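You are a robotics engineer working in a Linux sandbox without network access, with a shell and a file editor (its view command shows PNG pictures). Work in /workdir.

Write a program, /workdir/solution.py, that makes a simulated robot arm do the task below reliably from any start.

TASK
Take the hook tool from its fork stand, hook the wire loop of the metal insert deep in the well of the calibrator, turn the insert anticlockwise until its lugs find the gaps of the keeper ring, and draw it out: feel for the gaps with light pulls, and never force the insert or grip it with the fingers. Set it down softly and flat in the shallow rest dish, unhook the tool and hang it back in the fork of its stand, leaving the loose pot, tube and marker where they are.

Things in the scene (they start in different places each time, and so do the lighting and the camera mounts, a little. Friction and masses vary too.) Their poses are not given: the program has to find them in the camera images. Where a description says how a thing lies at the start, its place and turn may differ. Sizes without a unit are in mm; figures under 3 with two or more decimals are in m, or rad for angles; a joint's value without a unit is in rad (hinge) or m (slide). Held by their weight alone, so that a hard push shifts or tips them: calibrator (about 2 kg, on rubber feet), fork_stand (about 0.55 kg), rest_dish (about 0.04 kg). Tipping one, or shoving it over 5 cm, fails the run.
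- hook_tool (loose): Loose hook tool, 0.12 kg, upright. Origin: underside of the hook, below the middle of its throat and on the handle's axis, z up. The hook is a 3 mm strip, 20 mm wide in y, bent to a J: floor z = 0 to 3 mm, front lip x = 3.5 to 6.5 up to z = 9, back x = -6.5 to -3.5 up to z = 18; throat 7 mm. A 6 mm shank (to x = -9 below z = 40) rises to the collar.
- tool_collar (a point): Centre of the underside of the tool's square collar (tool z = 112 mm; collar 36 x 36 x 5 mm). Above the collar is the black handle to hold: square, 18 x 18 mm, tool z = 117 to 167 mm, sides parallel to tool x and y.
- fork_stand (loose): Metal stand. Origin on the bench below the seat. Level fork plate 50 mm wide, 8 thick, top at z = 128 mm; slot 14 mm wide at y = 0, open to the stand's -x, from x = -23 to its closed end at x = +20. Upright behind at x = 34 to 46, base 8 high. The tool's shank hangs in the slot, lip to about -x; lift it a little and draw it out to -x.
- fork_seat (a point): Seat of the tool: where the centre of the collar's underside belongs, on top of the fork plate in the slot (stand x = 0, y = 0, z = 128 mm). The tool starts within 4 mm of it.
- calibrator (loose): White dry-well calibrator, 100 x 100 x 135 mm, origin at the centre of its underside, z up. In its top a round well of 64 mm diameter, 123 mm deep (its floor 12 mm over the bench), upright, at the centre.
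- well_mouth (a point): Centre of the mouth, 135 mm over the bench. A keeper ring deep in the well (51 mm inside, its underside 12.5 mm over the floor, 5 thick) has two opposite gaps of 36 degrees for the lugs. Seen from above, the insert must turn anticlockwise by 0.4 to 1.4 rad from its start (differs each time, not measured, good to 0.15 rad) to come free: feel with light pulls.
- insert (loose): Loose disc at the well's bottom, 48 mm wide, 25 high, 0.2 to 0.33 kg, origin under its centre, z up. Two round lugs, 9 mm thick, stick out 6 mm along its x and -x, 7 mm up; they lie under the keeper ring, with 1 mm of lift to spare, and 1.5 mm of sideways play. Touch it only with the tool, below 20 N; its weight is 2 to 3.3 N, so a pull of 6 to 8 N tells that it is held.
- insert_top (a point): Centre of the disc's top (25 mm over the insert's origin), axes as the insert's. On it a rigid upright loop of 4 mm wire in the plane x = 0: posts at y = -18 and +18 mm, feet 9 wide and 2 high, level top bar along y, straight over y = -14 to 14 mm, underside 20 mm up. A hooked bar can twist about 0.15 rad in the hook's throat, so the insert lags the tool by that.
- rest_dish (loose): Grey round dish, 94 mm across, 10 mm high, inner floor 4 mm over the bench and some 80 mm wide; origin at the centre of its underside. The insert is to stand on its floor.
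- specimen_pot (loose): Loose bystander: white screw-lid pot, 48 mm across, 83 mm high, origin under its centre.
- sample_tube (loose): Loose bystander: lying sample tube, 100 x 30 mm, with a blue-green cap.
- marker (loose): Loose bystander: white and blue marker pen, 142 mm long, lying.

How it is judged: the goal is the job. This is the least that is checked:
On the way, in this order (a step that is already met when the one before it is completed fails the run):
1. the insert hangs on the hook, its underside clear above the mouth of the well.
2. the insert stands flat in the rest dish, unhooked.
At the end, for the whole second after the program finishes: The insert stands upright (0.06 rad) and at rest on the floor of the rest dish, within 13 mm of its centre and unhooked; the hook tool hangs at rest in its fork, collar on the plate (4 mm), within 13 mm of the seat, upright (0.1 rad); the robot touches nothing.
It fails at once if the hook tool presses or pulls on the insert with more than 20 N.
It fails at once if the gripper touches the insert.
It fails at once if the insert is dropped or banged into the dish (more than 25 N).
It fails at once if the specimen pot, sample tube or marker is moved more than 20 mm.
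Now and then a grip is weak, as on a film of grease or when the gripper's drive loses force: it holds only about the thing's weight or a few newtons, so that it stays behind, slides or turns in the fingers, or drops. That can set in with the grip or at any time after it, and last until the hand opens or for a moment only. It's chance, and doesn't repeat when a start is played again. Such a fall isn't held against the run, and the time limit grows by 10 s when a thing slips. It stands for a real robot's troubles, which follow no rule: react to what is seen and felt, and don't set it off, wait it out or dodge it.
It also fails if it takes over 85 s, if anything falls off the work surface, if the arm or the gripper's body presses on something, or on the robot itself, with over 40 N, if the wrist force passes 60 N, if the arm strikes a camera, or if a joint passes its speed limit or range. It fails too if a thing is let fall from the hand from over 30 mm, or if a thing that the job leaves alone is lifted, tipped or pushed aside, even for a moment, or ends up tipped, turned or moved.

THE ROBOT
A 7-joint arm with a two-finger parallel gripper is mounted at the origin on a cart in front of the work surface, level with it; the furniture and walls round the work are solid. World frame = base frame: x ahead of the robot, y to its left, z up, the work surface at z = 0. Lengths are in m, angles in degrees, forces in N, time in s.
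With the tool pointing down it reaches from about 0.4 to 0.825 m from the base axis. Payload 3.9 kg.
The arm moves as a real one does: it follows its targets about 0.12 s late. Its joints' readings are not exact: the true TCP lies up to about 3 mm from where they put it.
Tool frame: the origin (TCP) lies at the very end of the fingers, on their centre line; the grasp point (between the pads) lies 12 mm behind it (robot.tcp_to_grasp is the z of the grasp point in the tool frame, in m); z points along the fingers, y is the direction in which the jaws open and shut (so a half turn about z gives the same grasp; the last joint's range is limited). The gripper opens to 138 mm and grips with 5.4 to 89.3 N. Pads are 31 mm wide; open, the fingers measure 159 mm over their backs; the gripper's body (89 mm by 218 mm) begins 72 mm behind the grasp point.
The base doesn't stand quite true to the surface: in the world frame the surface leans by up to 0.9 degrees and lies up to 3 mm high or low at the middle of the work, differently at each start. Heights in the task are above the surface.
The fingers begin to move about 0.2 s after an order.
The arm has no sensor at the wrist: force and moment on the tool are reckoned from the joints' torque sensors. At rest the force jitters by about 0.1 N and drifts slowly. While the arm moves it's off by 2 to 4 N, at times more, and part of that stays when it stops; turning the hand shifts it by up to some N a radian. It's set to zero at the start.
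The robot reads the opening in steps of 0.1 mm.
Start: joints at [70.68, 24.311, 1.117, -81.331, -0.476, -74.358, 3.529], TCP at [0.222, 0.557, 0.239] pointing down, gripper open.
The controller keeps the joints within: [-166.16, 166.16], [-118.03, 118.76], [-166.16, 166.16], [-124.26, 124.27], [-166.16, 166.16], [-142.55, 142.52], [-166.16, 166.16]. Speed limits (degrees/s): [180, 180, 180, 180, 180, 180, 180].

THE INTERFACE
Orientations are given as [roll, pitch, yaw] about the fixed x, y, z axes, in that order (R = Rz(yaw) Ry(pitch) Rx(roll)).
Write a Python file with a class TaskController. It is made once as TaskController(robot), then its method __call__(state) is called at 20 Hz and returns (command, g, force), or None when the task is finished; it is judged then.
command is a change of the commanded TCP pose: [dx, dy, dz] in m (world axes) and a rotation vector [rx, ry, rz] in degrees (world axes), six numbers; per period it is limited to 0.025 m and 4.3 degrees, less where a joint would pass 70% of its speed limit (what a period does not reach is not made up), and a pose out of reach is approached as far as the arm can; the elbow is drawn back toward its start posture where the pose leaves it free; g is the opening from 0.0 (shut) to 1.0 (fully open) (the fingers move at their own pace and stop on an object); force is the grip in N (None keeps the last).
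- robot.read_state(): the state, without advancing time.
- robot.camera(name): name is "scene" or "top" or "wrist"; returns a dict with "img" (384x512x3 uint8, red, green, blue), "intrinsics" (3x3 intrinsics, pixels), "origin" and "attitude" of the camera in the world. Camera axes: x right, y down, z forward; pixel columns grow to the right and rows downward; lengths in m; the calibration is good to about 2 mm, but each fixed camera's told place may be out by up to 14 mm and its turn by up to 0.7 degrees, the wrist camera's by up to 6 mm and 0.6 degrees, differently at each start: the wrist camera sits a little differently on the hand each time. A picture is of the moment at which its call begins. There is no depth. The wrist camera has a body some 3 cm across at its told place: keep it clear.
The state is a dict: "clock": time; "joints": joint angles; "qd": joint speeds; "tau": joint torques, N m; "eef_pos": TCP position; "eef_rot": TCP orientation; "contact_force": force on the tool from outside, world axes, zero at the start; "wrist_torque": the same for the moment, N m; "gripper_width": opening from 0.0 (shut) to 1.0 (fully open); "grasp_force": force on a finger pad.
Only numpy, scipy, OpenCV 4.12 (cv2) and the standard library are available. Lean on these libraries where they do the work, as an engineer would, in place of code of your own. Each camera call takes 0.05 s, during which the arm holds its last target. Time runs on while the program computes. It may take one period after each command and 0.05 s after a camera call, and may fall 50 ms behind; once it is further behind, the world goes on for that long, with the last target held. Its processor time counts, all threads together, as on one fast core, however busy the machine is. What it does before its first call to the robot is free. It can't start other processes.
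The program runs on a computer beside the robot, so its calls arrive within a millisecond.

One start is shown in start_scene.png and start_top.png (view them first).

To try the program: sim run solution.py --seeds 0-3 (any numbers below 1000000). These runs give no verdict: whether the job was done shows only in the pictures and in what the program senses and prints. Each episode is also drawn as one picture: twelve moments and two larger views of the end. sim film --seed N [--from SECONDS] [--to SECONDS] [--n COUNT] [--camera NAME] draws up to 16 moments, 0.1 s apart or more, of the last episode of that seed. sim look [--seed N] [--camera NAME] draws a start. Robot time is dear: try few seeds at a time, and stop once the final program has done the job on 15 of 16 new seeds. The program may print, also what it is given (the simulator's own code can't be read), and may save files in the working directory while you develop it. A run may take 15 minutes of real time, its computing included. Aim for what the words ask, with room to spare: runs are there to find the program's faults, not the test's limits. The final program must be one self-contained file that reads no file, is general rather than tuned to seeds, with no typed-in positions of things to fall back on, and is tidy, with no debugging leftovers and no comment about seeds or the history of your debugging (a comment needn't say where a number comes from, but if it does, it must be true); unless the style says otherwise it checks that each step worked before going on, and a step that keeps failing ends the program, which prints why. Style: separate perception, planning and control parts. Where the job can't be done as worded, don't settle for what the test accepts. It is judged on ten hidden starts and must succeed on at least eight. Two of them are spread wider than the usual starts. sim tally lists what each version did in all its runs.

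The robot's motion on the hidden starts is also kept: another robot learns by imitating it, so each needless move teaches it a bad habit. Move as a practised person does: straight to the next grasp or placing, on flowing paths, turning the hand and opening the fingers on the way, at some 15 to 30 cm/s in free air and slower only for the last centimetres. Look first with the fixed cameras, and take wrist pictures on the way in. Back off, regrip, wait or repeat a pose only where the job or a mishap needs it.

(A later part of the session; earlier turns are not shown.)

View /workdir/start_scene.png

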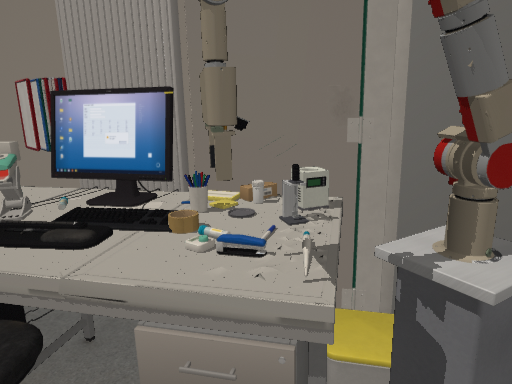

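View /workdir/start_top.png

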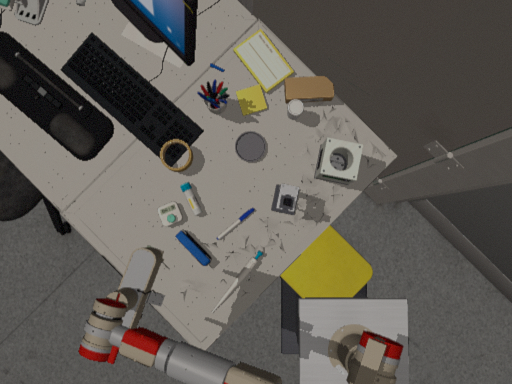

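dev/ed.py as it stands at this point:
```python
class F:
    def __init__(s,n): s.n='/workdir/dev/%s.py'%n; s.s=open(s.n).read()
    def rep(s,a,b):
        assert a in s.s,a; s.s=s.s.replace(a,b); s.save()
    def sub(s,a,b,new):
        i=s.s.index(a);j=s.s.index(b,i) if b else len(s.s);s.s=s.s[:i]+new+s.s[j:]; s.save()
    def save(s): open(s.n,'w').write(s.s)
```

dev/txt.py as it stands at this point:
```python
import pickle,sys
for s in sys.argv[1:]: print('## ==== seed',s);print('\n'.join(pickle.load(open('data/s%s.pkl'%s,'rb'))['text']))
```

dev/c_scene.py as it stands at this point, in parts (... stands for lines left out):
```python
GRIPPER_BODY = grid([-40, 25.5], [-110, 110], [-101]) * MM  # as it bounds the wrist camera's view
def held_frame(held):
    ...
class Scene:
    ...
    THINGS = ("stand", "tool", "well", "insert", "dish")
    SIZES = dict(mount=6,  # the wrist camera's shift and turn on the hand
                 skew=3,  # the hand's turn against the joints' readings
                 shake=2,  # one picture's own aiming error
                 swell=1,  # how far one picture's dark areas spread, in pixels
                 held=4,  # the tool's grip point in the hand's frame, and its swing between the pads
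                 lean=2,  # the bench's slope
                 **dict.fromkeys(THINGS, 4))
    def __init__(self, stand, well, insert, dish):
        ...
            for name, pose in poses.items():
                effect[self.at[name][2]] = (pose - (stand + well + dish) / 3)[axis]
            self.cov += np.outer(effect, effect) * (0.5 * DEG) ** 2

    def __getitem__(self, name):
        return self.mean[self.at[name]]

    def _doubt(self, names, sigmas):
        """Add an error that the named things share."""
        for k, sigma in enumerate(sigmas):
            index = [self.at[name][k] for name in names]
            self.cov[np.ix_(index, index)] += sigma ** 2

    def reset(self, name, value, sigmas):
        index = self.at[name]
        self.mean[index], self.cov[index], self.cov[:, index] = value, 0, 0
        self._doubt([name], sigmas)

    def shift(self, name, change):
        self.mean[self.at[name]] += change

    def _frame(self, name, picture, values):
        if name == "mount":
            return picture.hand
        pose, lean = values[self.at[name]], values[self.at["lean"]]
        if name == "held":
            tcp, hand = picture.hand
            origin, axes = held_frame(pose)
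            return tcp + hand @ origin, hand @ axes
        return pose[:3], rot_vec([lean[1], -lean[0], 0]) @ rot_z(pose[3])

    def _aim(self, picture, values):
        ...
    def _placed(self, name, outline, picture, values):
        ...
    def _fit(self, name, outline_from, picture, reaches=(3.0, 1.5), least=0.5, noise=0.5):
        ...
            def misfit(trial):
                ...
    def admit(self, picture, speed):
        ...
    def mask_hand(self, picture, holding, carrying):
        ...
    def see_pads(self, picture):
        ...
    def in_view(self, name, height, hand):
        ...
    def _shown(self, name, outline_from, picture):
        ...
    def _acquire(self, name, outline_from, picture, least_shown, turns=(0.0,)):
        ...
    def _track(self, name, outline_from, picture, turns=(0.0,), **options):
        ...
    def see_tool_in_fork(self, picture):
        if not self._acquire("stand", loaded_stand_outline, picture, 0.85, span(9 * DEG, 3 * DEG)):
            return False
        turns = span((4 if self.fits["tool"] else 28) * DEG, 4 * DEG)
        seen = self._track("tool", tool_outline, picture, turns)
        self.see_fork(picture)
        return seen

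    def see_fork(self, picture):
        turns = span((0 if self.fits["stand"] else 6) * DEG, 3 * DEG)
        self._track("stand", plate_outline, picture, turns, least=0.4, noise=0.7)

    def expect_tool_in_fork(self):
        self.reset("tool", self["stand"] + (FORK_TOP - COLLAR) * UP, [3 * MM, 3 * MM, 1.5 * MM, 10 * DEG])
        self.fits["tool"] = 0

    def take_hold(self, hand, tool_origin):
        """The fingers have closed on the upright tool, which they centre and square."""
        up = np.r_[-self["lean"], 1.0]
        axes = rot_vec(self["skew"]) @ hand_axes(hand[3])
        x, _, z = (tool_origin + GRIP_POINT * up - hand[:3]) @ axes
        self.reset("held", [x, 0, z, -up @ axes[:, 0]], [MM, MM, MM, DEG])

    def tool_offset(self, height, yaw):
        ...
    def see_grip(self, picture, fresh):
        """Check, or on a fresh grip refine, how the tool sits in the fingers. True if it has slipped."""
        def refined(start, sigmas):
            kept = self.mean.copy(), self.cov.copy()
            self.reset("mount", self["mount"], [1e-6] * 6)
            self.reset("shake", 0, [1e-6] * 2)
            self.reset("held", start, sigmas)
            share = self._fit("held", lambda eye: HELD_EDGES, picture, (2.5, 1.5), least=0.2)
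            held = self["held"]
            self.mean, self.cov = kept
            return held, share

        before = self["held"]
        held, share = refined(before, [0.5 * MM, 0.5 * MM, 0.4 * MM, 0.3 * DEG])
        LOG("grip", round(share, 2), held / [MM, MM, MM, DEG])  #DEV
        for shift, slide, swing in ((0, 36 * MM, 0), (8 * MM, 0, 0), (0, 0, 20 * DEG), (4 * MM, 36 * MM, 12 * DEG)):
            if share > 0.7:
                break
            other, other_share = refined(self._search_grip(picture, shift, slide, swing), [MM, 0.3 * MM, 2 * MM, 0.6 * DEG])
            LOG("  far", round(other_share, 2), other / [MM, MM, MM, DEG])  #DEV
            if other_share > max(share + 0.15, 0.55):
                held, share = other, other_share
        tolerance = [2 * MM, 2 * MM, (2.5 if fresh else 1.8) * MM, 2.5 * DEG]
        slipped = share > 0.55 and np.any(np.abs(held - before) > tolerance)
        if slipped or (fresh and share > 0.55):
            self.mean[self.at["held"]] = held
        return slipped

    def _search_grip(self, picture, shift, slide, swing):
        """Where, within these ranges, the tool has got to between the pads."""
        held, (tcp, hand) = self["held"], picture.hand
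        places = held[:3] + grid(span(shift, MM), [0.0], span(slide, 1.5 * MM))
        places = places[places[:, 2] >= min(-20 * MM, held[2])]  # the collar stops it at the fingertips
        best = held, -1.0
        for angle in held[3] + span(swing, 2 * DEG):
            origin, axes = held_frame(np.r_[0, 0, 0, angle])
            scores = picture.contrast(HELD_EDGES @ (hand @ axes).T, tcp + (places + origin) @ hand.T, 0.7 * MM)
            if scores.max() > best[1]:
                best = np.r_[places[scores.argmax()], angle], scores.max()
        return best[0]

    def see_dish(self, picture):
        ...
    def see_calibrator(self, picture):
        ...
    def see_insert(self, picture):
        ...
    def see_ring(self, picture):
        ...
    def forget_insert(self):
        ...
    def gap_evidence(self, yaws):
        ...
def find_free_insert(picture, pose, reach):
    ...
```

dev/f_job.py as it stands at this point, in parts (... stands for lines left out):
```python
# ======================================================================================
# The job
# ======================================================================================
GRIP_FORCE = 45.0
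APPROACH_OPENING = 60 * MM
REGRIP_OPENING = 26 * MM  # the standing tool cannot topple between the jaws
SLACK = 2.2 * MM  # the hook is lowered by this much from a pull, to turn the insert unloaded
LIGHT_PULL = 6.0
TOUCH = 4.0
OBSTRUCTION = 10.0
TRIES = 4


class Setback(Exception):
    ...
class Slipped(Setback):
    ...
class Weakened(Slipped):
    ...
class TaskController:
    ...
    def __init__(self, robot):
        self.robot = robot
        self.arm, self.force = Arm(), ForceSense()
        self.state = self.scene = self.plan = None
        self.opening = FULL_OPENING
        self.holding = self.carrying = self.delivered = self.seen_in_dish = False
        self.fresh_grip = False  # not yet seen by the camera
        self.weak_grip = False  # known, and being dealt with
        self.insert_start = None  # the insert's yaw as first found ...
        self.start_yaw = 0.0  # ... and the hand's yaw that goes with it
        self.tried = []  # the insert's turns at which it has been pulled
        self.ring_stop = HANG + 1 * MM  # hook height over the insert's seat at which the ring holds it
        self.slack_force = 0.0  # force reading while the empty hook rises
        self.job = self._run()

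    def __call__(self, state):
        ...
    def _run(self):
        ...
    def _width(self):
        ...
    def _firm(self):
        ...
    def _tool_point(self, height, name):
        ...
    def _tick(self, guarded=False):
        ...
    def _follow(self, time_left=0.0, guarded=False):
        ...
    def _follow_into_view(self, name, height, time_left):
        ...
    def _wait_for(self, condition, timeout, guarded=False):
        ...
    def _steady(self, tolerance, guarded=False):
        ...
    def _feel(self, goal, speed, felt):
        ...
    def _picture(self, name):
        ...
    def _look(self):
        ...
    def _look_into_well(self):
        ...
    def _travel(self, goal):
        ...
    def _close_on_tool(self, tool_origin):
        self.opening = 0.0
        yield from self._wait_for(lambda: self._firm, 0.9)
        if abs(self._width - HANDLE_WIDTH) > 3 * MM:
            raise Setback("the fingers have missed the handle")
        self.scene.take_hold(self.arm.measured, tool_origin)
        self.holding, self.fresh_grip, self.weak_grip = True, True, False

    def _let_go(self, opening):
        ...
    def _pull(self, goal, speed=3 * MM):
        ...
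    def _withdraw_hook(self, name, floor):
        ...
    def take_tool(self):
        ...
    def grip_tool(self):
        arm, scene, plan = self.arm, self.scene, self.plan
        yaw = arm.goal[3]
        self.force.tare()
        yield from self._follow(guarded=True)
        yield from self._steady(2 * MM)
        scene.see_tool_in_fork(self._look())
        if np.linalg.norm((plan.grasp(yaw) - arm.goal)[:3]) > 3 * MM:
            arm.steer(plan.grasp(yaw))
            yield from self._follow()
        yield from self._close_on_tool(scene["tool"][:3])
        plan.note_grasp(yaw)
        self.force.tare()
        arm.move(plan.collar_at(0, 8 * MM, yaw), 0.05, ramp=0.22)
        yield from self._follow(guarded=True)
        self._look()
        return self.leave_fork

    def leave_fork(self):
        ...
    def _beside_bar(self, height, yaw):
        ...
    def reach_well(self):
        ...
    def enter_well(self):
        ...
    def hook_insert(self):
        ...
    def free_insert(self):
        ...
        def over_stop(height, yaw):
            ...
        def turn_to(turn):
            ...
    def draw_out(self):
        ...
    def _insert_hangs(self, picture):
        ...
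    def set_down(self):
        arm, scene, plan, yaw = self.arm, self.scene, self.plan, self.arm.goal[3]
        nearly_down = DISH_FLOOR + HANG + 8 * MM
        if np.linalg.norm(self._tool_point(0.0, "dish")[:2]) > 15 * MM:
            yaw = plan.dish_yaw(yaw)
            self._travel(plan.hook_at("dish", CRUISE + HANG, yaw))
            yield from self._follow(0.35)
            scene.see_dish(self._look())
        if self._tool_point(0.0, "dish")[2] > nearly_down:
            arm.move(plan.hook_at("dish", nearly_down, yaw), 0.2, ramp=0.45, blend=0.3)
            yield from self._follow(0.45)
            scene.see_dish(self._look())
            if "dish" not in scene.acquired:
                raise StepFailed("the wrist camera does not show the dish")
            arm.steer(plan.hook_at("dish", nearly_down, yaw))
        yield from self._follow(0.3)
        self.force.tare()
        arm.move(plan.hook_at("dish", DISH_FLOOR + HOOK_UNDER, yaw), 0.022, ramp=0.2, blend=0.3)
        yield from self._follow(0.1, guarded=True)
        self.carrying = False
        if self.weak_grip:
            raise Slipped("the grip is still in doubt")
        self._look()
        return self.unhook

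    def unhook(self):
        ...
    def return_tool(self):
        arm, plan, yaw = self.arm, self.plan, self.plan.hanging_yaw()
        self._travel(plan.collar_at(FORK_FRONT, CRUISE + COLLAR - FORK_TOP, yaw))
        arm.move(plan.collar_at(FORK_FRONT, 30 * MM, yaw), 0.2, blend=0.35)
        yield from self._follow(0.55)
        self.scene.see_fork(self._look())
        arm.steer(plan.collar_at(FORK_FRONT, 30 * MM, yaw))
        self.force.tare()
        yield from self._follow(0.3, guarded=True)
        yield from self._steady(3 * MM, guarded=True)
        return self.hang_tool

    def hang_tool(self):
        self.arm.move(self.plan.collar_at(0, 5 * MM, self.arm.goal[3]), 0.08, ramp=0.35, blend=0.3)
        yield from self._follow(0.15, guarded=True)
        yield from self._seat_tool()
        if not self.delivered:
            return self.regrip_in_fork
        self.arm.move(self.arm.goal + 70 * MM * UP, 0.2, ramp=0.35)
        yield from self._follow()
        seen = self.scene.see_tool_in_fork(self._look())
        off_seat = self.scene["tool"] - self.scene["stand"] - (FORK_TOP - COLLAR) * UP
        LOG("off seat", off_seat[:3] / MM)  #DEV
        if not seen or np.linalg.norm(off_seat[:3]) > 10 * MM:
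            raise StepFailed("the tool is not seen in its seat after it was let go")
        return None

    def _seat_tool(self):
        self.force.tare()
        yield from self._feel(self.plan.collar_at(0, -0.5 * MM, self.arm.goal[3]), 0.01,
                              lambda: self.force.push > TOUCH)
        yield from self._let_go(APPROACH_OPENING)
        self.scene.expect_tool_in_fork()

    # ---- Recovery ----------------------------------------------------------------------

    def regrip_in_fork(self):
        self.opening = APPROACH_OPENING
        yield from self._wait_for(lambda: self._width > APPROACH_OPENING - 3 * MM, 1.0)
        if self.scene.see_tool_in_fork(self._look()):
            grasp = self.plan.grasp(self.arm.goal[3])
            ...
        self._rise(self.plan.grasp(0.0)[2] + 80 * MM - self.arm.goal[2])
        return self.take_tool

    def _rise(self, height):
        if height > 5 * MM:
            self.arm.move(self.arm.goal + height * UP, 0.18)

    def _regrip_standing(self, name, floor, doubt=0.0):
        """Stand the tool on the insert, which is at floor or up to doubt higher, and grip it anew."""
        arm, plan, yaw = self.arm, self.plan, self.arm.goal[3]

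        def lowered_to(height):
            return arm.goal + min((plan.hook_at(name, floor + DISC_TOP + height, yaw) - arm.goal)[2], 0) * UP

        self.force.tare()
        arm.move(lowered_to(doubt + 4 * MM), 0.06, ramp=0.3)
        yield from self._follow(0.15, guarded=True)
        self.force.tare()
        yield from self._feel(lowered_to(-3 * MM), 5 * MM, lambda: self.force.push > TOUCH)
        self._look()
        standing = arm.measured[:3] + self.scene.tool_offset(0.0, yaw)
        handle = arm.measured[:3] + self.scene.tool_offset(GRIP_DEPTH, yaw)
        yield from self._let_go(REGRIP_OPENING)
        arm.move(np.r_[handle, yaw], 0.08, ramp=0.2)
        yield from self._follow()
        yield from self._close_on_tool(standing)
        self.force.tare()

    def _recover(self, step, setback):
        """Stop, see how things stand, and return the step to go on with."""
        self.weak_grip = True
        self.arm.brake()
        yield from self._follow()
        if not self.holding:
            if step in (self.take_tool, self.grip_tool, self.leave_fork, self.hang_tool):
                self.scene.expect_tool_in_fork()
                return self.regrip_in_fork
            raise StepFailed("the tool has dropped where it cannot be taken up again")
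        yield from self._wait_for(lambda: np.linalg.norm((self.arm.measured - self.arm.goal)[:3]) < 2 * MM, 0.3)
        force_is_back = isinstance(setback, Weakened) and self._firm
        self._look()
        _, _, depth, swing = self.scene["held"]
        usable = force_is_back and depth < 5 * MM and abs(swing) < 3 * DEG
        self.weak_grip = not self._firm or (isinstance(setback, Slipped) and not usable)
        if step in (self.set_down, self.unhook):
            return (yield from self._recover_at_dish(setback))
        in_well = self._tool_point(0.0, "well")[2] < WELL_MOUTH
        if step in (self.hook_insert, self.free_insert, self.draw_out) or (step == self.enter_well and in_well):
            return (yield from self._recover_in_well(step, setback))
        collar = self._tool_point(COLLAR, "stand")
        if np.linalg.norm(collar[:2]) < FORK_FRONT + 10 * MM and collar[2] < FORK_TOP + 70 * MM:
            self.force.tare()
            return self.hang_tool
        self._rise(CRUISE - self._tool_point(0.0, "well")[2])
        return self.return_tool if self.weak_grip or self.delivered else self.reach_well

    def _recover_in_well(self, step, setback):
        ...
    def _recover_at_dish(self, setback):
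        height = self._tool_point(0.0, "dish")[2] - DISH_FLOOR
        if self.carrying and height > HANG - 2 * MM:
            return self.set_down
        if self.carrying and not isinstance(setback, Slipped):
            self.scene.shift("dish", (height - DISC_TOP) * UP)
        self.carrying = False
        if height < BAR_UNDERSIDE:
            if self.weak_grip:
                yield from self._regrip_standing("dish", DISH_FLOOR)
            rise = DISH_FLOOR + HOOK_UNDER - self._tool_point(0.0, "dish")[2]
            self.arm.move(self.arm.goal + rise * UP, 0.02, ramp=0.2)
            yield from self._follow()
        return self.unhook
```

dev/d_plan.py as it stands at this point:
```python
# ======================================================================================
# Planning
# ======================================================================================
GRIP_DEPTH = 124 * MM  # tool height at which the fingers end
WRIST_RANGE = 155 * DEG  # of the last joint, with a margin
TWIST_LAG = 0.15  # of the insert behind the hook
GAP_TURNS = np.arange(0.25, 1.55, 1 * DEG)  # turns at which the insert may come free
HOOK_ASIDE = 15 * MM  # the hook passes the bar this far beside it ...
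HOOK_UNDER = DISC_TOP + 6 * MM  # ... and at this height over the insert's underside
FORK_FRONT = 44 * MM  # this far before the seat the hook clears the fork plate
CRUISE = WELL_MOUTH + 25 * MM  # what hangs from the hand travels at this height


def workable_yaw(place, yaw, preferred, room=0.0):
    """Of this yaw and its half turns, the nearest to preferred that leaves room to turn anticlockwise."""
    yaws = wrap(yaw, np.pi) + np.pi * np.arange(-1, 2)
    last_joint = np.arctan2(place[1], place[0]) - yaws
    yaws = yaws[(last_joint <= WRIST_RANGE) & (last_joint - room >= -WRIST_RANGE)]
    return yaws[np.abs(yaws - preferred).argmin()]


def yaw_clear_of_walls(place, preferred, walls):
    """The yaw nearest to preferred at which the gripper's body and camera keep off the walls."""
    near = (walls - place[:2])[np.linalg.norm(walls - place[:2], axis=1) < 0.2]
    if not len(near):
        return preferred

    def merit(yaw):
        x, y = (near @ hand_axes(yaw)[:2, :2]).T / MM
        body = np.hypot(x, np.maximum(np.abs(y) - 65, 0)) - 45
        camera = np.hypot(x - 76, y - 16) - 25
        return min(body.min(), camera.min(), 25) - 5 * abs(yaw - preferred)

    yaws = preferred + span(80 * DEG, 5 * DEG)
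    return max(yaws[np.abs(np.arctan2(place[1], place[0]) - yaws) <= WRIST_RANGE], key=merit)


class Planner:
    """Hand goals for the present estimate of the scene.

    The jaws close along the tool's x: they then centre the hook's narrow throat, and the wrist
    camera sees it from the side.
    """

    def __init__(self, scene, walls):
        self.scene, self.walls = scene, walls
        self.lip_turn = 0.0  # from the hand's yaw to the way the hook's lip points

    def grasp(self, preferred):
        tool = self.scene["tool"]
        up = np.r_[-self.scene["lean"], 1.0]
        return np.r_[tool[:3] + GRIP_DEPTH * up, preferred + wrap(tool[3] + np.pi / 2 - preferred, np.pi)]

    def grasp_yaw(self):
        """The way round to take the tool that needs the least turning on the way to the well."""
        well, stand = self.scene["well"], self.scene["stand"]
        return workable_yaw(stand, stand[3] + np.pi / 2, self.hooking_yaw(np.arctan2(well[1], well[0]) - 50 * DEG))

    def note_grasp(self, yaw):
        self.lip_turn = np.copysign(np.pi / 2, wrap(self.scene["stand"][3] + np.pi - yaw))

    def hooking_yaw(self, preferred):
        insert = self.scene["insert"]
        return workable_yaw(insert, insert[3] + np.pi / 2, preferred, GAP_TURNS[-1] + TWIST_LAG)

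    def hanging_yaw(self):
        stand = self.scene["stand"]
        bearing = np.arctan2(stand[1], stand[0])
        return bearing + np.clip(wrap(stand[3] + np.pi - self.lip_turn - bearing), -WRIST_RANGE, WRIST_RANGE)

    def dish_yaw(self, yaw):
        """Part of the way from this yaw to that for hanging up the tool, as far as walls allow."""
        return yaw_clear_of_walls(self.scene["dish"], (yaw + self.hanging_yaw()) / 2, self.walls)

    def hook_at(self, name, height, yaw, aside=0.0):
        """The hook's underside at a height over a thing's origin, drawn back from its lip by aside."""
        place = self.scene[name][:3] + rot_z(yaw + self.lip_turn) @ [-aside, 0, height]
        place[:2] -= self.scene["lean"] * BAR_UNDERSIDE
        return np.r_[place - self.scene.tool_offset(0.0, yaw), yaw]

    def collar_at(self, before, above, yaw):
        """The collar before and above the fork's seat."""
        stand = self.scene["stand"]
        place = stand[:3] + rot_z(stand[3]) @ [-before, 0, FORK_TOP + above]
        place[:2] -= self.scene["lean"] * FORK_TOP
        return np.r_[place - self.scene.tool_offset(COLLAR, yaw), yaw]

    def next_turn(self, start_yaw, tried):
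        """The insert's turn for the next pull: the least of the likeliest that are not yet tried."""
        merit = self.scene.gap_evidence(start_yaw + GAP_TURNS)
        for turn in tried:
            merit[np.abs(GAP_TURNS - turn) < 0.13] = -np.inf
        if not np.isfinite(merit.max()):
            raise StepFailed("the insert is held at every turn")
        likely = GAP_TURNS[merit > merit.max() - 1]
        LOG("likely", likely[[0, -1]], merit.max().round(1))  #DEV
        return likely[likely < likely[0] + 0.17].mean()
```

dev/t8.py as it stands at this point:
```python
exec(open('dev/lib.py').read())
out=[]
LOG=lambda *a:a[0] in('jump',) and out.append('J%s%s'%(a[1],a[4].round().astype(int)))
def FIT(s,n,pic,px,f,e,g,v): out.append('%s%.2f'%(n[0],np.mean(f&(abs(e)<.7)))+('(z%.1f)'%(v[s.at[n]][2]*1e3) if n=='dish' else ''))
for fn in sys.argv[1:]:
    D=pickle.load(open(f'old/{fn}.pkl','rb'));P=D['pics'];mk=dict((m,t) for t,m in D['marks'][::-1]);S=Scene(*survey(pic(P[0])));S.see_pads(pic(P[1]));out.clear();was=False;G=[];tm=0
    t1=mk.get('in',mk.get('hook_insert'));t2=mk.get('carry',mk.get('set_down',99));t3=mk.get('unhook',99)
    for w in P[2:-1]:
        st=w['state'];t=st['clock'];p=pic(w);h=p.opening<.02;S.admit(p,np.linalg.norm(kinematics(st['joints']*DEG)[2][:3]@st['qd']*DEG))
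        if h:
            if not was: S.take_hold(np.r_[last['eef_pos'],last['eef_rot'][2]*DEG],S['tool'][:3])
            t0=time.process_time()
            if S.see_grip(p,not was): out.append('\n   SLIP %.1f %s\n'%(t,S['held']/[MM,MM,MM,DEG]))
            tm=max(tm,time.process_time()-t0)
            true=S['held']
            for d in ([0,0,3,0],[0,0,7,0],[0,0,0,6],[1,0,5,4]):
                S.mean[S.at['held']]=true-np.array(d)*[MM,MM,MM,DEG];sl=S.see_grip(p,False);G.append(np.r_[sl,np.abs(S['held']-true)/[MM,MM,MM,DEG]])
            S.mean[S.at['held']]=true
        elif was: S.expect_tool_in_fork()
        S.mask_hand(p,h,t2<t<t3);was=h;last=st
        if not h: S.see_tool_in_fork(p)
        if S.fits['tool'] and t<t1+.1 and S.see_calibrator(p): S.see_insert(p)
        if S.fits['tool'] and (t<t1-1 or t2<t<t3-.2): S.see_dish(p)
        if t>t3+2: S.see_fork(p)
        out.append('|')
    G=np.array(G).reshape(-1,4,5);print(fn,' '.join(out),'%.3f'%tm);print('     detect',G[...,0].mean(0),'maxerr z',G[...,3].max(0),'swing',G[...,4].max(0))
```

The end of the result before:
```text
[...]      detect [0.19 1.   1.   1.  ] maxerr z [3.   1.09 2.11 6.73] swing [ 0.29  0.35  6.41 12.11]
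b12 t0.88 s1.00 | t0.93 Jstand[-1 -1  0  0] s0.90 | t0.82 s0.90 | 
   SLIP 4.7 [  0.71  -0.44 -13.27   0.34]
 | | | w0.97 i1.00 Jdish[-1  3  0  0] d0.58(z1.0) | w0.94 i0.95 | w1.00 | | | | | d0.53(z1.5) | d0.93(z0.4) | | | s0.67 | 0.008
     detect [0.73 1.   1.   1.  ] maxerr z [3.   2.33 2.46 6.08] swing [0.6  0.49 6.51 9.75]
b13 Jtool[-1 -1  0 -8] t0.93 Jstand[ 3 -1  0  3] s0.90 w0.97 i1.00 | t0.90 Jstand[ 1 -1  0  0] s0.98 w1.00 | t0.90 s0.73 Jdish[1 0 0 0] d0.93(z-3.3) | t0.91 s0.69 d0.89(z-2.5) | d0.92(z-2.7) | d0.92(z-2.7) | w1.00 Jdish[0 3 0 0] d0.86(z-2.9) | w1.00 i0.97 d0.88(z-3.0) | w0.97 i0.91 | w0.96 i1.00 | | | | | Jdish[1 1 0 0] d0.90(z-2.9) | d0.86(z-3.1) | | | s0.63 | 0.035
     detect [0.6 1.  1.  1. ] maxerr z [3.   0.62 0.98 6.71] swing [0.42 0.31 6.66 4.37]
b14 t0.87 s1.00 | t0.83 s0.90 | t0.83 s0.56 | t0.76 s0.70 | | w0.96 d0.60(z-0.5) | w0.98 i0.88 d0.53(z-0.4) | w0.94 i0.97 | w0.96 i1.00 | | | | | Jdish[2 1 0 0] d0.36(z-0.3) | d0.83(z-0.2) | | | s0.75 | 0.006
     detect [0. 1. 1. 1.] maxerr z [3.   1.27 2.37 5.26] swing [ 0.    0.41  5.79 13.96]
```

```bash
cd /workdir/dev; export OMP_NUM_THREADS=1; python3 - <<'E'
from ed import F
c=F('c_scene')
c.sub("    def see_fork","    def expect_tool",'''    def see_fork(self, picture):
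        if not self.fits["stand"]:
            pose, score = picture.search(plate_outline, self["stand"], 3 * MM, MM, span(6 * DEG, 2 * DEG), MM)
            if score > 0.4:
                self.mean[self.at["stand"]] = pose
        self._fit("stand", plate_outline, picture, least=0.55, noise=0.7)

''')
c.rep("    def _frame(",'''    def realign(self, name, pose):
        """Back at a thing, the joints' readings err as they did when it had this pose."""
        drift = np.r_[(pose - self[name])[:3], 0.0]
        for thing in self.THINGS:
            self.shift(thing, drift)

    def _frame(''')
c.sub('        before = self["held"]','    def _search_grip','''        def moved():
            return np.any(np.abs(held - before) > [2 * MM, 2 * MM, (2.5 if fresh else 1.5) * MM, 2.5 * DEG])

        before = self["held"]
        held, share = refined(before, [0.4 * MM, 0.5 * MM, 0.8 * MM, 0.2 * DEG] if fresh
                              else [0.03 * MM, 0.2 * MM, 2 * MM, 0.03 * DEG])
        LOG("grip", round(share, 2), held / [MM, MM, MM, DEG])  #DEV
        if share < 0.7 or moved():
            for ranges in ((0, 36 * MM, 0), (8 * MM, 0, 0), (0, 0, 20 * DEG), (2 * MM, 36 * MM, 12 * DEG)):
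                other, other_share = refined(self._search_grip(picture, *ranges), [MM, 0.3 * MM, 2 * MM, 0.6 * DEG])
                LOG("  far", round(other_share, 2), other / [MM, MM, MM, DEG])  #DEV
                if other_share > max(share + (0.08 if moved() else 0.2), 0.55):
                    held, share = other, other_share
        slipped = share > 0.55 and moved()
        if slipped or (fresh and share > 0.55):
            self.mean[self.at["held"]] = held
        return slipped

''')
c.rep("picture, (2.5, 1.5), least=0.2","picture, (3.0, 1.5), least=0.2")
j=F('f_job')
j.rep("        plan.note_grasp(yaw)\n","        plan.note_grasp(yaw)\n        self.stand_at_grasp = scene[\"stand\"]\n")
j.rep("        self.insert_start = None  #","        self.stand_at_grasp = None\n        self.insert_start = None  #")
j.rep("self.plan.hanging_yaw()\n","self.plan.hanging_yaw()\n        self.scene.realign(\"stand\", self.stand_at_grasp)\n")
j.sub("    def hang_tool","        if not self.delivered",'''    def hang_tool(self):
        yaw, doubt = self.arm.goal[3], SLIP_DOUBT if self.weak_grip else 0.0
        self.arm.move(self.plan.collar_at(0, 4 * MM + doubt, yaw), 0.08, ramp=0.35, blend=0.3)
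        yield from self._follow(0.15, guarded=True)
        self.force.tare()
        yield from self._feel(self.plan.collar_at(0, -1 * MM - doubt, yaw), 0.01, lambda: self.force.push > TOUCH)
        yield from self._let_go(APPROACH_OPENING)
        self.scene.expect_tool_in_fork()
''')
j.sub("    def _seat_tool","    # ---- Recovery","")
j.rep("LIGHT_PULL = 6","SLIP_DOUBT = 4 * MM  # in the tool's height after a slip\nLIGHT_PULL = 6")
j.sub("        force_is_back =","        if step in (self.set_down",'''        held = self.scene["held"]
        self._look()
        seen_to_slip = type(setback) is Slipped or np.any(np.abs(self.scene["held"] - held)[:3] > 1.5 * MM)
        self.weak_grip = was_weak or seen_to_slip or not self._firm
''')
j.rep("        self.weak_grip = True\n        self.arm.brake()","        was_weak, self.weak_grip = self.weak_grip, True\n        self.arm.brake()")
j.sub("    def _regrip_standing","    def _recover(",'''    def _regrip_standing(self, name, *floors):
        """Stand the tool on the insert, which sits at one of these heights on a thing, and grip it anew."""
        arm, scene, yaw = self.arm, self.scene, self.arm.goal[3]
        tops = np.array(floors) + DISC_TOP

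        def lowered_to(height):
            return arm.goal + min(height - self._tool_point(0.0, name)[2], 0) * UP

        self.force.tare()
        arm.move(lowered_to(tops.max() + SLIP_DOUBT + 2 * MM), 0.06, ramp=0.3)
        yield from self._follow(0.15, guarded=True)
        self.force.tare()
        yield from self._feel(lowered_to(tops.min() - SLIP_DOUBT), 5 * MM, lambda: self.force.push > TOUCH)
        standing = arm.measured[:3] + scene.tool_offset(0.0, yaw)
        standing[2] = min(scene[name][2] + tops, key=lambda top: abs(top - standing[2]))
        yield from self._let_go(REGRIP_OPENING)
        arm.move(np.r_[standing + GRIP_DEPTH * scene.up, yaw], 0.08, ramp=0.15)
        yield from self._follow()
        yield from self._close_on_tool(standing)
        self.force.tare()
        arm.move(arm.goal + (HOOK_UNDER - DISC_TOP) * UP, 0.02, ramp=0.2)
        yield from self._follow(guarded=True)
        self._look()

''')
j.sub("        if height < BAR_UNDERSIDE:","        return self.unhook",'''        if height < BAR_UNDERSIDE and self.weak_grip:
            yield from self._regrip_standing("dish", DISH_FLOOR)
''')
c.rep('''        up = np.r_[-self["lean"], 1.0]
''','');c.rep("GRIP_POINT * up","GRIP_POINT * self.up");c.rep("-up @","-self.up @")
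c.rep("    def _doubt(",'''    @property
    def up(self):
        """The bench's normal."""
        return np.r_[-self["lean"], 1.0]

    def _doubt(''')
d=F('d_plan');d.rep('''        up = np.r_[-self.scene["lean"], 1.0]
''','');d.rep("GRIP_DEPTH * up","GRIP_DEPTH * self.scene.up")
E
cd ..; python3 - <<'E'
s=open('dev/t8.py').read()
s=s.replace("if not was: S.take","if not was: last=next(x for _,_,x in D['log'] if x['clock']>last['clock'] and x['grasp_force']>30);S.take")
open('dev/t8.py','w').write(s)
E
python3 dev/t8.py a1 a4 b3 b5 b6 b7 b8 b9 b10 b12 b13 b14 | grep -e SLIP -e detect -e '^b8' -e '^ . . J'; python3 dev/txt.py 8 | sed -n 5,40p
```

```text
   SLIP 6.5 [-1.1  -0.36 -8.81 -0.09]
     detect [1. 1. 1. 1.] maxerr z [0.36 2.67 1.58 6.48] swing [ 0.01  1.01  6.59 11.7 ]
   SLIP 6.0 [ 0.02 -0.74 -0.07  0.32]
     detect [0.93 1.   0.71 1.  ] maxerr z [3.   4.34 1.9  4.88] swing [0.34 7.65 6.   9.8 ]
     detect [1.   1.   0.86 1.  ] maxerr z [5.3  0.79 0.89 6.72] swing [2.12 0.17 6.   2.81]
     detect [0.93 1.   1.   1.  ] maxerr z [3.   0.81 0.81 4.27] swing [ 0.    0.11  6.1  11.76]
     detect [0.93 1.   0.79 1.  ] maxerr z [3.   0.97 0.9  2.  ] swing [ 0.43  0.46  6.   11.7 ]
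     detect [0.93 1.   1.   1.  ] maxerr z [3.   3.4  1.32 5.5 ] swing [ 0.    0.74  0.84 11.69]
b8 t0.92 s0.72 | Jtool[1 3 0 0] t0.88 s0.81 d0.23(z-5.8) | t0.81 s0.46 | t0.86 s0.57 | | 
   SLIP 5.8 [ 0.29 -0.62 -8.33  0.3 ]
     detect [1. 1. 1. 1.] maxerr z [0.52 0.88 1.73 5.34] swing [ 0.37  0.51  6.05 11.74]
     detect [1.   1.   0.93 1.  ] maxerr z [0.65 4.6  0.44 5.72] swing [0.47 1.36 6.   2.68]
     detect [1. 1. 1. 1.] maxerr z [0.38 0.74 1.   1.33] swing [ 5.76  0.39  1.06 11.77]
   SLIP 12.3 [  0.4   -0.58 -10.4    0.2 ]
     detect [1.   1.   0.93 1.  ] maxerr z [1.02 2.61 1.29 5.86] swing [ 0.29  0.67  6.   12.03]
     detect [1.   1.   0.87 1.  ] maxerr z [0.45 0.72 1.7  6.77] swing [0.19 0.35 6.   3.13]
     detect [1.   1.   0.86 1.  ] maxerr z [0.11 0.55 0.68 1.8 ] swing [ 0.    0.38  6.   11.73]
0.00   fit mount True 96 0.99 [ 1.78 -1.7   0.78] [-0.01 -0.18 -0.29] [-0.08] [-0. -0.]
0.00 ## take_tool
2.33 acquire stand 0.81
2.33   fit tool True 62 0.92 [362.04 223.99  14.83] [-2.75] [0.1] [-0.   -0.02]
2.33   fit stand True 29 0.72 [362.37 224.15  -2.19] [-11.45] [0.17] [-0.   -0.02]
2.83   fit tool True 60 0.90 [363.1  224.86  13.62] [-2.62] [0.12] [0.04 0.03]
2.83   fit stand True 48 0.46 [363.16 225.01  -2.12] [-11.27] [0.11] [0.02 0.02]
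2.92 acquire dish 0.63
2.92   fit dish False 65 0.31 [588.99 341.54  -4.58] [0.] [0.11] [0.02 0.02]
3.42   fit tool True 60 0.80 [363.04 226.19  13.96] [-2.52] [-0.02] [ 0.04 -0.01]
3.42   fit stand False 41 0.15 [363.25 225.8   -1.81] [-11.32] [-0.09] [ 0.03 -0.01]
3.42 ## grip_tool
4.08   fit tool True 57 0.84 [363.19 226.09  13.49] [-2.64] [0.08] [ 0. -0.]
4.08   fit stand True 30 0.47 [363.38 225.22  -1.58] [-11.3] [-0.1] [ 0. -0.]
4.92 grip 0.84 [  0.83  -0.46 -11.95] 0.06
4.92 ## leave_fork
5.22 ## SETBACK the grip has lost its force
5.78 grip 0.75 [  1.52  -0.33 -11.69] 0.12
5.78   far 0.98 [ 1.04 -0.5  -9.91] -0.15
5.78 ## hang_tool
7.22 ## regrip_in_fork
7.38   fit tool True 57 0.89 [362.68 228.85  13.16] [-2.2] [0.13] [ 0.02 -0.03]
7.38   fit stand True 30 0.57 [363.49 225.02  -1.64] [-11.34] [0.12] [ 0.01 -0.02]
7.38 ## grip_tool
7.88   fit tool True 57 0.91 [362.59 228.81  13.33] [-2.2] [0.1] [-0.   -0.01]
7.88   fit stand True 30 0.60 [363.4  225.01  -1.52] [-11.37] [0.09] [-0.   -0.01]
8.72 grip 0.93 [  0.04  -0.49 -11.14] 0.31
8.72 ## leave_fork
9.47 ## reach_well
10.28 grip 0.98 [  0.05  -0.59 -11.21] 0.2
10.28 acquire well 0.68
10.28   fit well True 48 1.00 [545.24 100.81  -1.  ] [11.03] [-0.06] [0.   0.01]
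10.72 grip 0.98 [ -0.03  -0.61 -11.19] 0.16
10.72   fit well True 48 1.00 [545.83 101.14  -0.69] [11.15] [-0.1] [0.01 0.01]
10.72 votes 10 0.96 0.43
10.72   fit insert True 48 0.96 [546.01 102.02  11.27] [8.9] [-0.09] [0.01 0.01]
```

```bash
cd /workdir/dev; export OMP_NUM_THREADS=1; python3 - <<'E'
from ed import F
c=F('c_scene')
c.rep('''            for ranges in ((0, 36 * MM, 0), (8 * MM, 0, 0), (0, 0, 20 * DEG), (2 * MM, 36 * MM, 12 * DEG)):
''','''            # A plain slide is much the likeliest; other movements must fit better to be believed.
            for *ranges, least in ((0, 36 * MM, 0, 0.55), (8 * MM, 0, 0, 0.7), (0, 36 * MM, 16 * DEG, 0.88)):
''')
c.rep("else 0.2), 0.55)","else 0.2), least)")
j=F('f_job')
j.rep("        standing[2] = min(","        standing[:2] = (arm.measured[:3] + scene.tool_offset(GRIP_POINT, yaw) - GRIP_POINT * scene.up)[:2]\n        standing[2] = min(")
E
cd ..; python3 dev/t8.py a1 a4 b5 b8 b11 b12; cat > dev/t9.py <<'E'
s=open('dev/t8.py').read().replace("def FIT(s,n,pic,px,f,e,g,v): ","F0=FIT\ndef FIT(s,n,pic,px,f,e,g,v): F0(s,n,pic,px,f,e,g,v);print('        ',v[:9]/np.r_[[MM]*3,[DEG]*6],v[s.at['lean']]/DEG);")
exec(s);show(DRAW[:30])
E
python3 -W ignore dev/t9.py b11 | paste - - | cut -c1-220 | head -34
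```

View /workdir/pics/m.png

```text
a1 | Jtool[ 0 -1  0  8] t0.91 s0.95 w0.84 | t0.93 s0.61 Jdish[ 2 -1  0  0] d0.88(z-4.4) | t0.82 s0.54 d0.92(z-4.1) | t0.91 s0.56 d0.89(z-3.1) | d0.95(z-3.2) | 
   SLIP 6.5 [-1.1  -0.36 -8.81 -0.09]
 d0.89(z-3.3) | d0.89(z-3.4) | d0.83(z-3.4) | w0.97 i0.97 | w0.92 i0.95 | | | | | Jdish[2 3 0 0] d0.70(z-3.7) | | | s0.47 | 0.017
     detect [1.   1.   0.79 0.71] maxerr z [0.36 2.67 5.19 6.48] swing [0.01 1.01 6.69 4.13]
a4 Jtool[3 0 0 8] t0.96 s0.73 | t0.98 s0.88 | t0.95 s0.71 | t0.95 s0.29 | t0.77 s0.24 | | 
   SLIP 6.0 [ 0.02 -0.74 -0.07  0.32]
 | w1.00 i0.96 | w0.97 i1.00 Jdish[2 0 0 0] d0.88(z0.8) | w1.00 i1.00 d0.89(z0.8) | w1.00 | | | | | Jdish[2 1 0 0] d0.78(z0.7) | | | s0.59 | 0.021
     detect [1.   1.   0.57 0.93] maxerr z [0.67 2.35 1.64 5.  ] swing [0.34 2.06 6.   4.  ]
b5 | | t0.96 s0.87 | t0.90 s0.96 | t0.94 s0.84 | t0.85 s0.75 | t0.67 s0.56 | Jdish[ 1 -3  0  0] d0.85(z-5.7) | d0.77(z-5.9) | w1.00 i0.94 d0.31(z-3.7) | w1.00 i0.91 | w1.00 | | | | | | Jdish[1 1 0 0] d0.93(z-3.9) | | | s0.64 | 0.004
     detect [0.93 1.   0.5  0.21] maxerr z [3.   0.81 2.79 5.  ] swing [0.   0.11 6.11 4.27]
b8 t0.92 s0.72 | Jtool[1 3 0 0] t0.88 s0.81 d0.23(z-5.8) | t0.81 s0.46 | t0.86 s0.57 | | 
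   SLIP 5.8 [ 0.29 -0.62 -8.33  0.3 ]
 | Jtool[1 4 0 8] t0.47 s0.57 | t0.51 s0.60 | | w1.00 | w0.98 i0.96 | w1.00 i1.00 | w1.00 i0.94 | | | | | d0.84(z-3.4) | d0.98(z-3.3) | | | s0.57 | 0.020
     detect [1.   1.   0.94 0.88] maxerr z [0.52 0.88 1.73 5.58] swing [0.37 0.51 6.05 4.  ]
b11 t0.39 s0.50 | Jtool[1 3 0 8] t0.95 s0.65 Jdish[1 0 0 0] d0.58(z-5.4) | Jtool[-1 -3  0  0] t0.89 s0.60 Jdish[ 0 -3  0  0] d0.70(z-3.4) | d0.71(z-3.1) | d0.71(z-3.0) | Jtool[-1  1  0 16] t0.73 s0.31 d0.75(z-3.1) | t0.91 s0.29 d0.70(z-3.3) | d0.69(z-3.1) | w0.75 i0.81 Jdish[-2  3  0  0] d0.35(z-3.2) | w0.69 i0.88 d0.31(z-2.8) | w0.21 | w0.12 | | | | | d0.62(z-2.7) | d0.74(z-3.3) | | | s0.23 | 0.020
     detect [0.94 1.   0.62 0.81] maxerr z [3.   4.01 3.91 5.86] swing [0.55 1.15 6.28 4.76]
b12 t0.88 s0.96 | t0.93 s0.66 | t0.86 s0.66 | | | | w0.97 i1.00 Jdish[-1  3  0  0] d0.58(z1.3) | w0.94 i0.95 | w1.00 | 
   SLIP 12.3 [  0.4   -0.58 -10.4    0.2 ]
 | | | | d0.54(z1.5) | d0.91(z0.5) | | | s0.67 | 0.018
     detect [1.  1.  0.8 0.8] maxerr z [1.02 2.61 1.82 5.4 ] swing [0.29 0.67 6.22 4.51]
    fit mount True 96 0.97 rms 0.25 [-1.44 -3.76 -3.3 ] [ 0.   -0.36 -0.04] swell [0.09] shake [ 0. -0.]	         [-1.44 -3.76 -3.3   0.   -0.36 -0.04 -0.    0.   -0.  ] [0. 0.]
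    fit tool False 33 0.39 rms 0.31 [491.12 119.08  14.  ] [8.19] swell [-0.01] shake [-0.02 -0.  ]	         [-1.44 -3.81 -3.29 -0.01 -0.36 -0.04 -0.01 -0.    0.  ] [0.04 0.12]
    fit stand False 28 0.50 rms 0.12 [492.47 121.79  -0.03] [7.31] swell [0.1] shake [-0. -0.]	         [-1.43 -3.77 -3.3   0.   -0.36 -0.04 -0.    0.   -0.  ] [ 0. -0.]
    fit tool True 60 0.95 rms 0.32 [491.74 121.12  10.76] [18.51] swell [-0.06] shake [ 0.03 -0.02]	         [-1.4  -3.52 -3.34  0.09 -0.37 -0.04  0.07  0.06  0.  ] [ 0.45 -0.3 ]
    fit stand True 37 0.65 rms 0.26 [492.51 120.52  -7.56] [7.56] swell [0.11] shake [ 0.02 -0.02]	         [-1.4  -3.54 -3.34  0.08 -0.37 -0.04  0.07  0.05 -0.  ] [ 0.43 -0.19]
    fit dish True 84 0.58 rms 0.31 [655.01 140.75  -5.38] [-0.] swell [0.11] shake [0.04 0.01]	         [-1.42 -3.5  -3.35  0.09 -0.36 -0.04  0.09  0.04 -0.01] [ 0.51 -0.12]
    fit tool True 57 0.89 rms 0.30 [492.35 119.73  10.17] [18.44] swell [0.31] shake [-0.   -0.01]	         [-1.43 -3.55 -3.34  0.08 -0.36 -0.04  0.07  0.02 -0.01] [ 0.57 -0.04]
    fit stand True 30 0.60 rms 0.21 [492.53 121.91  -5.52] [7.35] swell [0.25] shake [-0.01 -0.  ]	         [-1.4  -3.46 -3.35  0.11 -0.37 -0.04  0.09  0.06 -0.01] [ 0.51 -0.03]
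    fit dish True 84 0.70 rms 0.32 [654.46 139.62  -3.37] [0.] swell [0.22] shake [-0.01 -0.02]	         [-1.38 -3.44 -3.35  0.11 -0.37 -0.04  0.1   0.07 -0.01] [ 0.51 -0.03]
    fit dish True 84 0.71 rms 0.34 [654.6  139.77  -3.14] [0.] swell [0.13] shake [-0.   -0.03]	         [-1.38 -3.44 -3.35  0.11 -0.37 -0.04  0.1   0.08 -0.01] [ 0.53 -0.02]
    fit dish True 84 0.71 rms 0.29 [654.63 139.83  -3.01] [0.] swell [0.13] shake [-0.   -0.01]	         [-1.38 -3.44 -3.35  0.11 -0.37 -0.04  0.09  0.08 -0.02] [ 0.54 -0.01]
    fit tool True 56 0.73 rms 0.34 [492.53 123.44  12.52] [19.7] swell [0.2] shake [-0. -0.]	         [-1.35 -3.47 -3.34  0.11 -0.38 -0.04  0.08  0.09 -0.01] [0.53 0.06]
    fit stand False 29 0.31 rms 0.46 [492.98 122.21  -5.28] [7.34] swell [0.19] shake [ 0.   -0.01]	         [-1.35 -3.46 -3.34  0.11 -0.38 -0.04  0.08  0.09 -0.01] [0.53 0.05]
    fit dish True 84 0.75 rms 0.31 [654.51 139.76  -3.13] [-0.] swell [0.19] shake [-0.  0.]	         [-1.35 -3.47 -3.34  0.11 -0.38 -0.04  0.08  0.09 -0.01] [0.54 0.06]
    fit tool True 57 0.91 rms 0.19 [492.47 123.49  12.07] [19.5] swell [0.01] shake [-0.01  0.  ]	         [-1.35 -3.45 -3.34  0.11 -0.38 -0.04  0.08  0.09 -0.01] [0.54 0.06]
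    fit stand False 28 0.29 rms 0.34 [492.75 122.29  -5.42] [7.29] swell [-0.01] shake [-0.01 -0.  ]	         [-1.36 -3.44 -3.34  0.11 -0.38 -0.04  0.09  0.09 -0.01] [0.54 0.05]
    fit dish True 84 0.70 rms 0.30 [654.41 139.95  -3.29] [0.] swell [0.03] shake [-0.01 -0.01]	         [-1.35 -3.45 -3.34  0.11 -0.38 -0.04  0.08  0.09 -0.01] [0.53 0.07]
    fit dish True 84 0.69 rms 0.34 [654.52 139.84  -3.09] [0.] swell [0.14] shake [ 0.04 -0.03]	         [-1.35 -3.44 -3.35  0.12 -0.38 -0.04  0.08  0.09 -0.01] [0.54 0.08]
    fit well True 36 0.75 rms 0.38 [471.42 359.98  -4.95] [-19.85] swell [0.06] shake [-0.01 -0.  ]	         [-1.37 -3.41 -3.35  0.12 -0.38 -0.04  0.09  0.08  0.  ] [0.55 0.09]
    fit insert True 48 0.81 rms 0.31 [471.78 360.33   7.07] [-19.4] swell [0.01] shake [-0.02 -0.02]	         [-1.38 -3.42 -3.35  0.12 -0.37 -0.04  0.09  0.08  0.  ] [0.56 0.1 ]
    fit dish False 84 0.35 rms 0.30 [652.38 143.81  -3.16] [-0.] swell [0.01] shake [-0.05 -0.05]	         [-1.37 -3.44 -3.35  0.11 -0.38 -0.04  0.09  0.09 -0.  ] [0.56 0.08]
    fit well True 48 0.69 rms 0.33 [471.4  360.3   -4.19] [-19.84] swell [-0.15] shake [-0.02  0.02]	         [-1.4  -3.37 -3.37  0.14 -0.37 -0.04  0.11  0.08  0.01] [0.56 0.15]
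    fit insert True 48 0.88 rms 0.35 [471.88 360.65   7.73] [-19.67] swell [-0.09] shake [0.01 0.03]	         [-1.37 -3.35 -3.37  0.15 -0.38 -0.04  0.11  0.08  0.  ] [0.55 0.15]
    fit dish False 84 0.31 rms 0.34 [652.32 143.02  -2.75] [-0.] swell [-0.09] shake [0.02 0.02]	         [-1.37 -3.35 -3.36  0.15 -0.38 -0.04  0.12  0.08  0.01] [0.55 0.15]
    fit well False 24 0.21 rms 0.31 [470.   359.48  -4.09] [-19.83] swell [0.14] shake [0.13 0.09]	         [-1.36 -3.28 -3.37  0.17 -0.38 -0.05  0.11  0.09  0.05] [0.53 0.16]
    fit well False 24 0.12 rms 0.36 [470.17 359.17  -3.54] [-19.85] swell [0.13] shake [0.02 0.01]	         [-1.36 -3.35 -3.36  0.14 -0.38 -0.04  0.1   0.11  0.03] [0.51 0.15]
    fit dish True 34 0.62 rms 0.33 [654.42 142.17  -2.67] [-0.] swell [0.11] shake [ 0.07 -0.04]	         [-1.37 -3.31 -3.37  0.16 -0.38 -0.04  0.12  0.09 -0.01] [0.54 0.16]
    fit dish True 58 0.74 rms 0.22 [653.96 142.12  -3.33] [-0.] swell [0.05] shake [-0.02  0.02]	         [-1.36 -3.29 -3.37  0.17 -0.38 -0.04  0.12  0.1  -0.01] [0.52 0.17]
    fit stand False 40 0.23 rms 0.22 [492.94 123.64  -6.34] [7.35] swell [0.12] shake [-0.02  0.02]	         [-1.37 -3.29 -3.38  0.17 -0.38 -0.04  0.12  0.09 -0.02] [0.53 0.18]
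b11 t0.39 s0.50 | Jtool[1 3 0 8] t0.95 s0.65 Jdish[1 0 0 0] d0.58(z-5.4) | Jtool[-1 -3  0  0] t0.89 s0.60 Jdish[ 0 -3  0  0] d0.70(z-3.4) | d0.71(z-3.1) | d0.71(z-3.0) | Jtool[-1  1  0 16] t0.73 s0.31 d0.75(z-3.1) | t0.9
```

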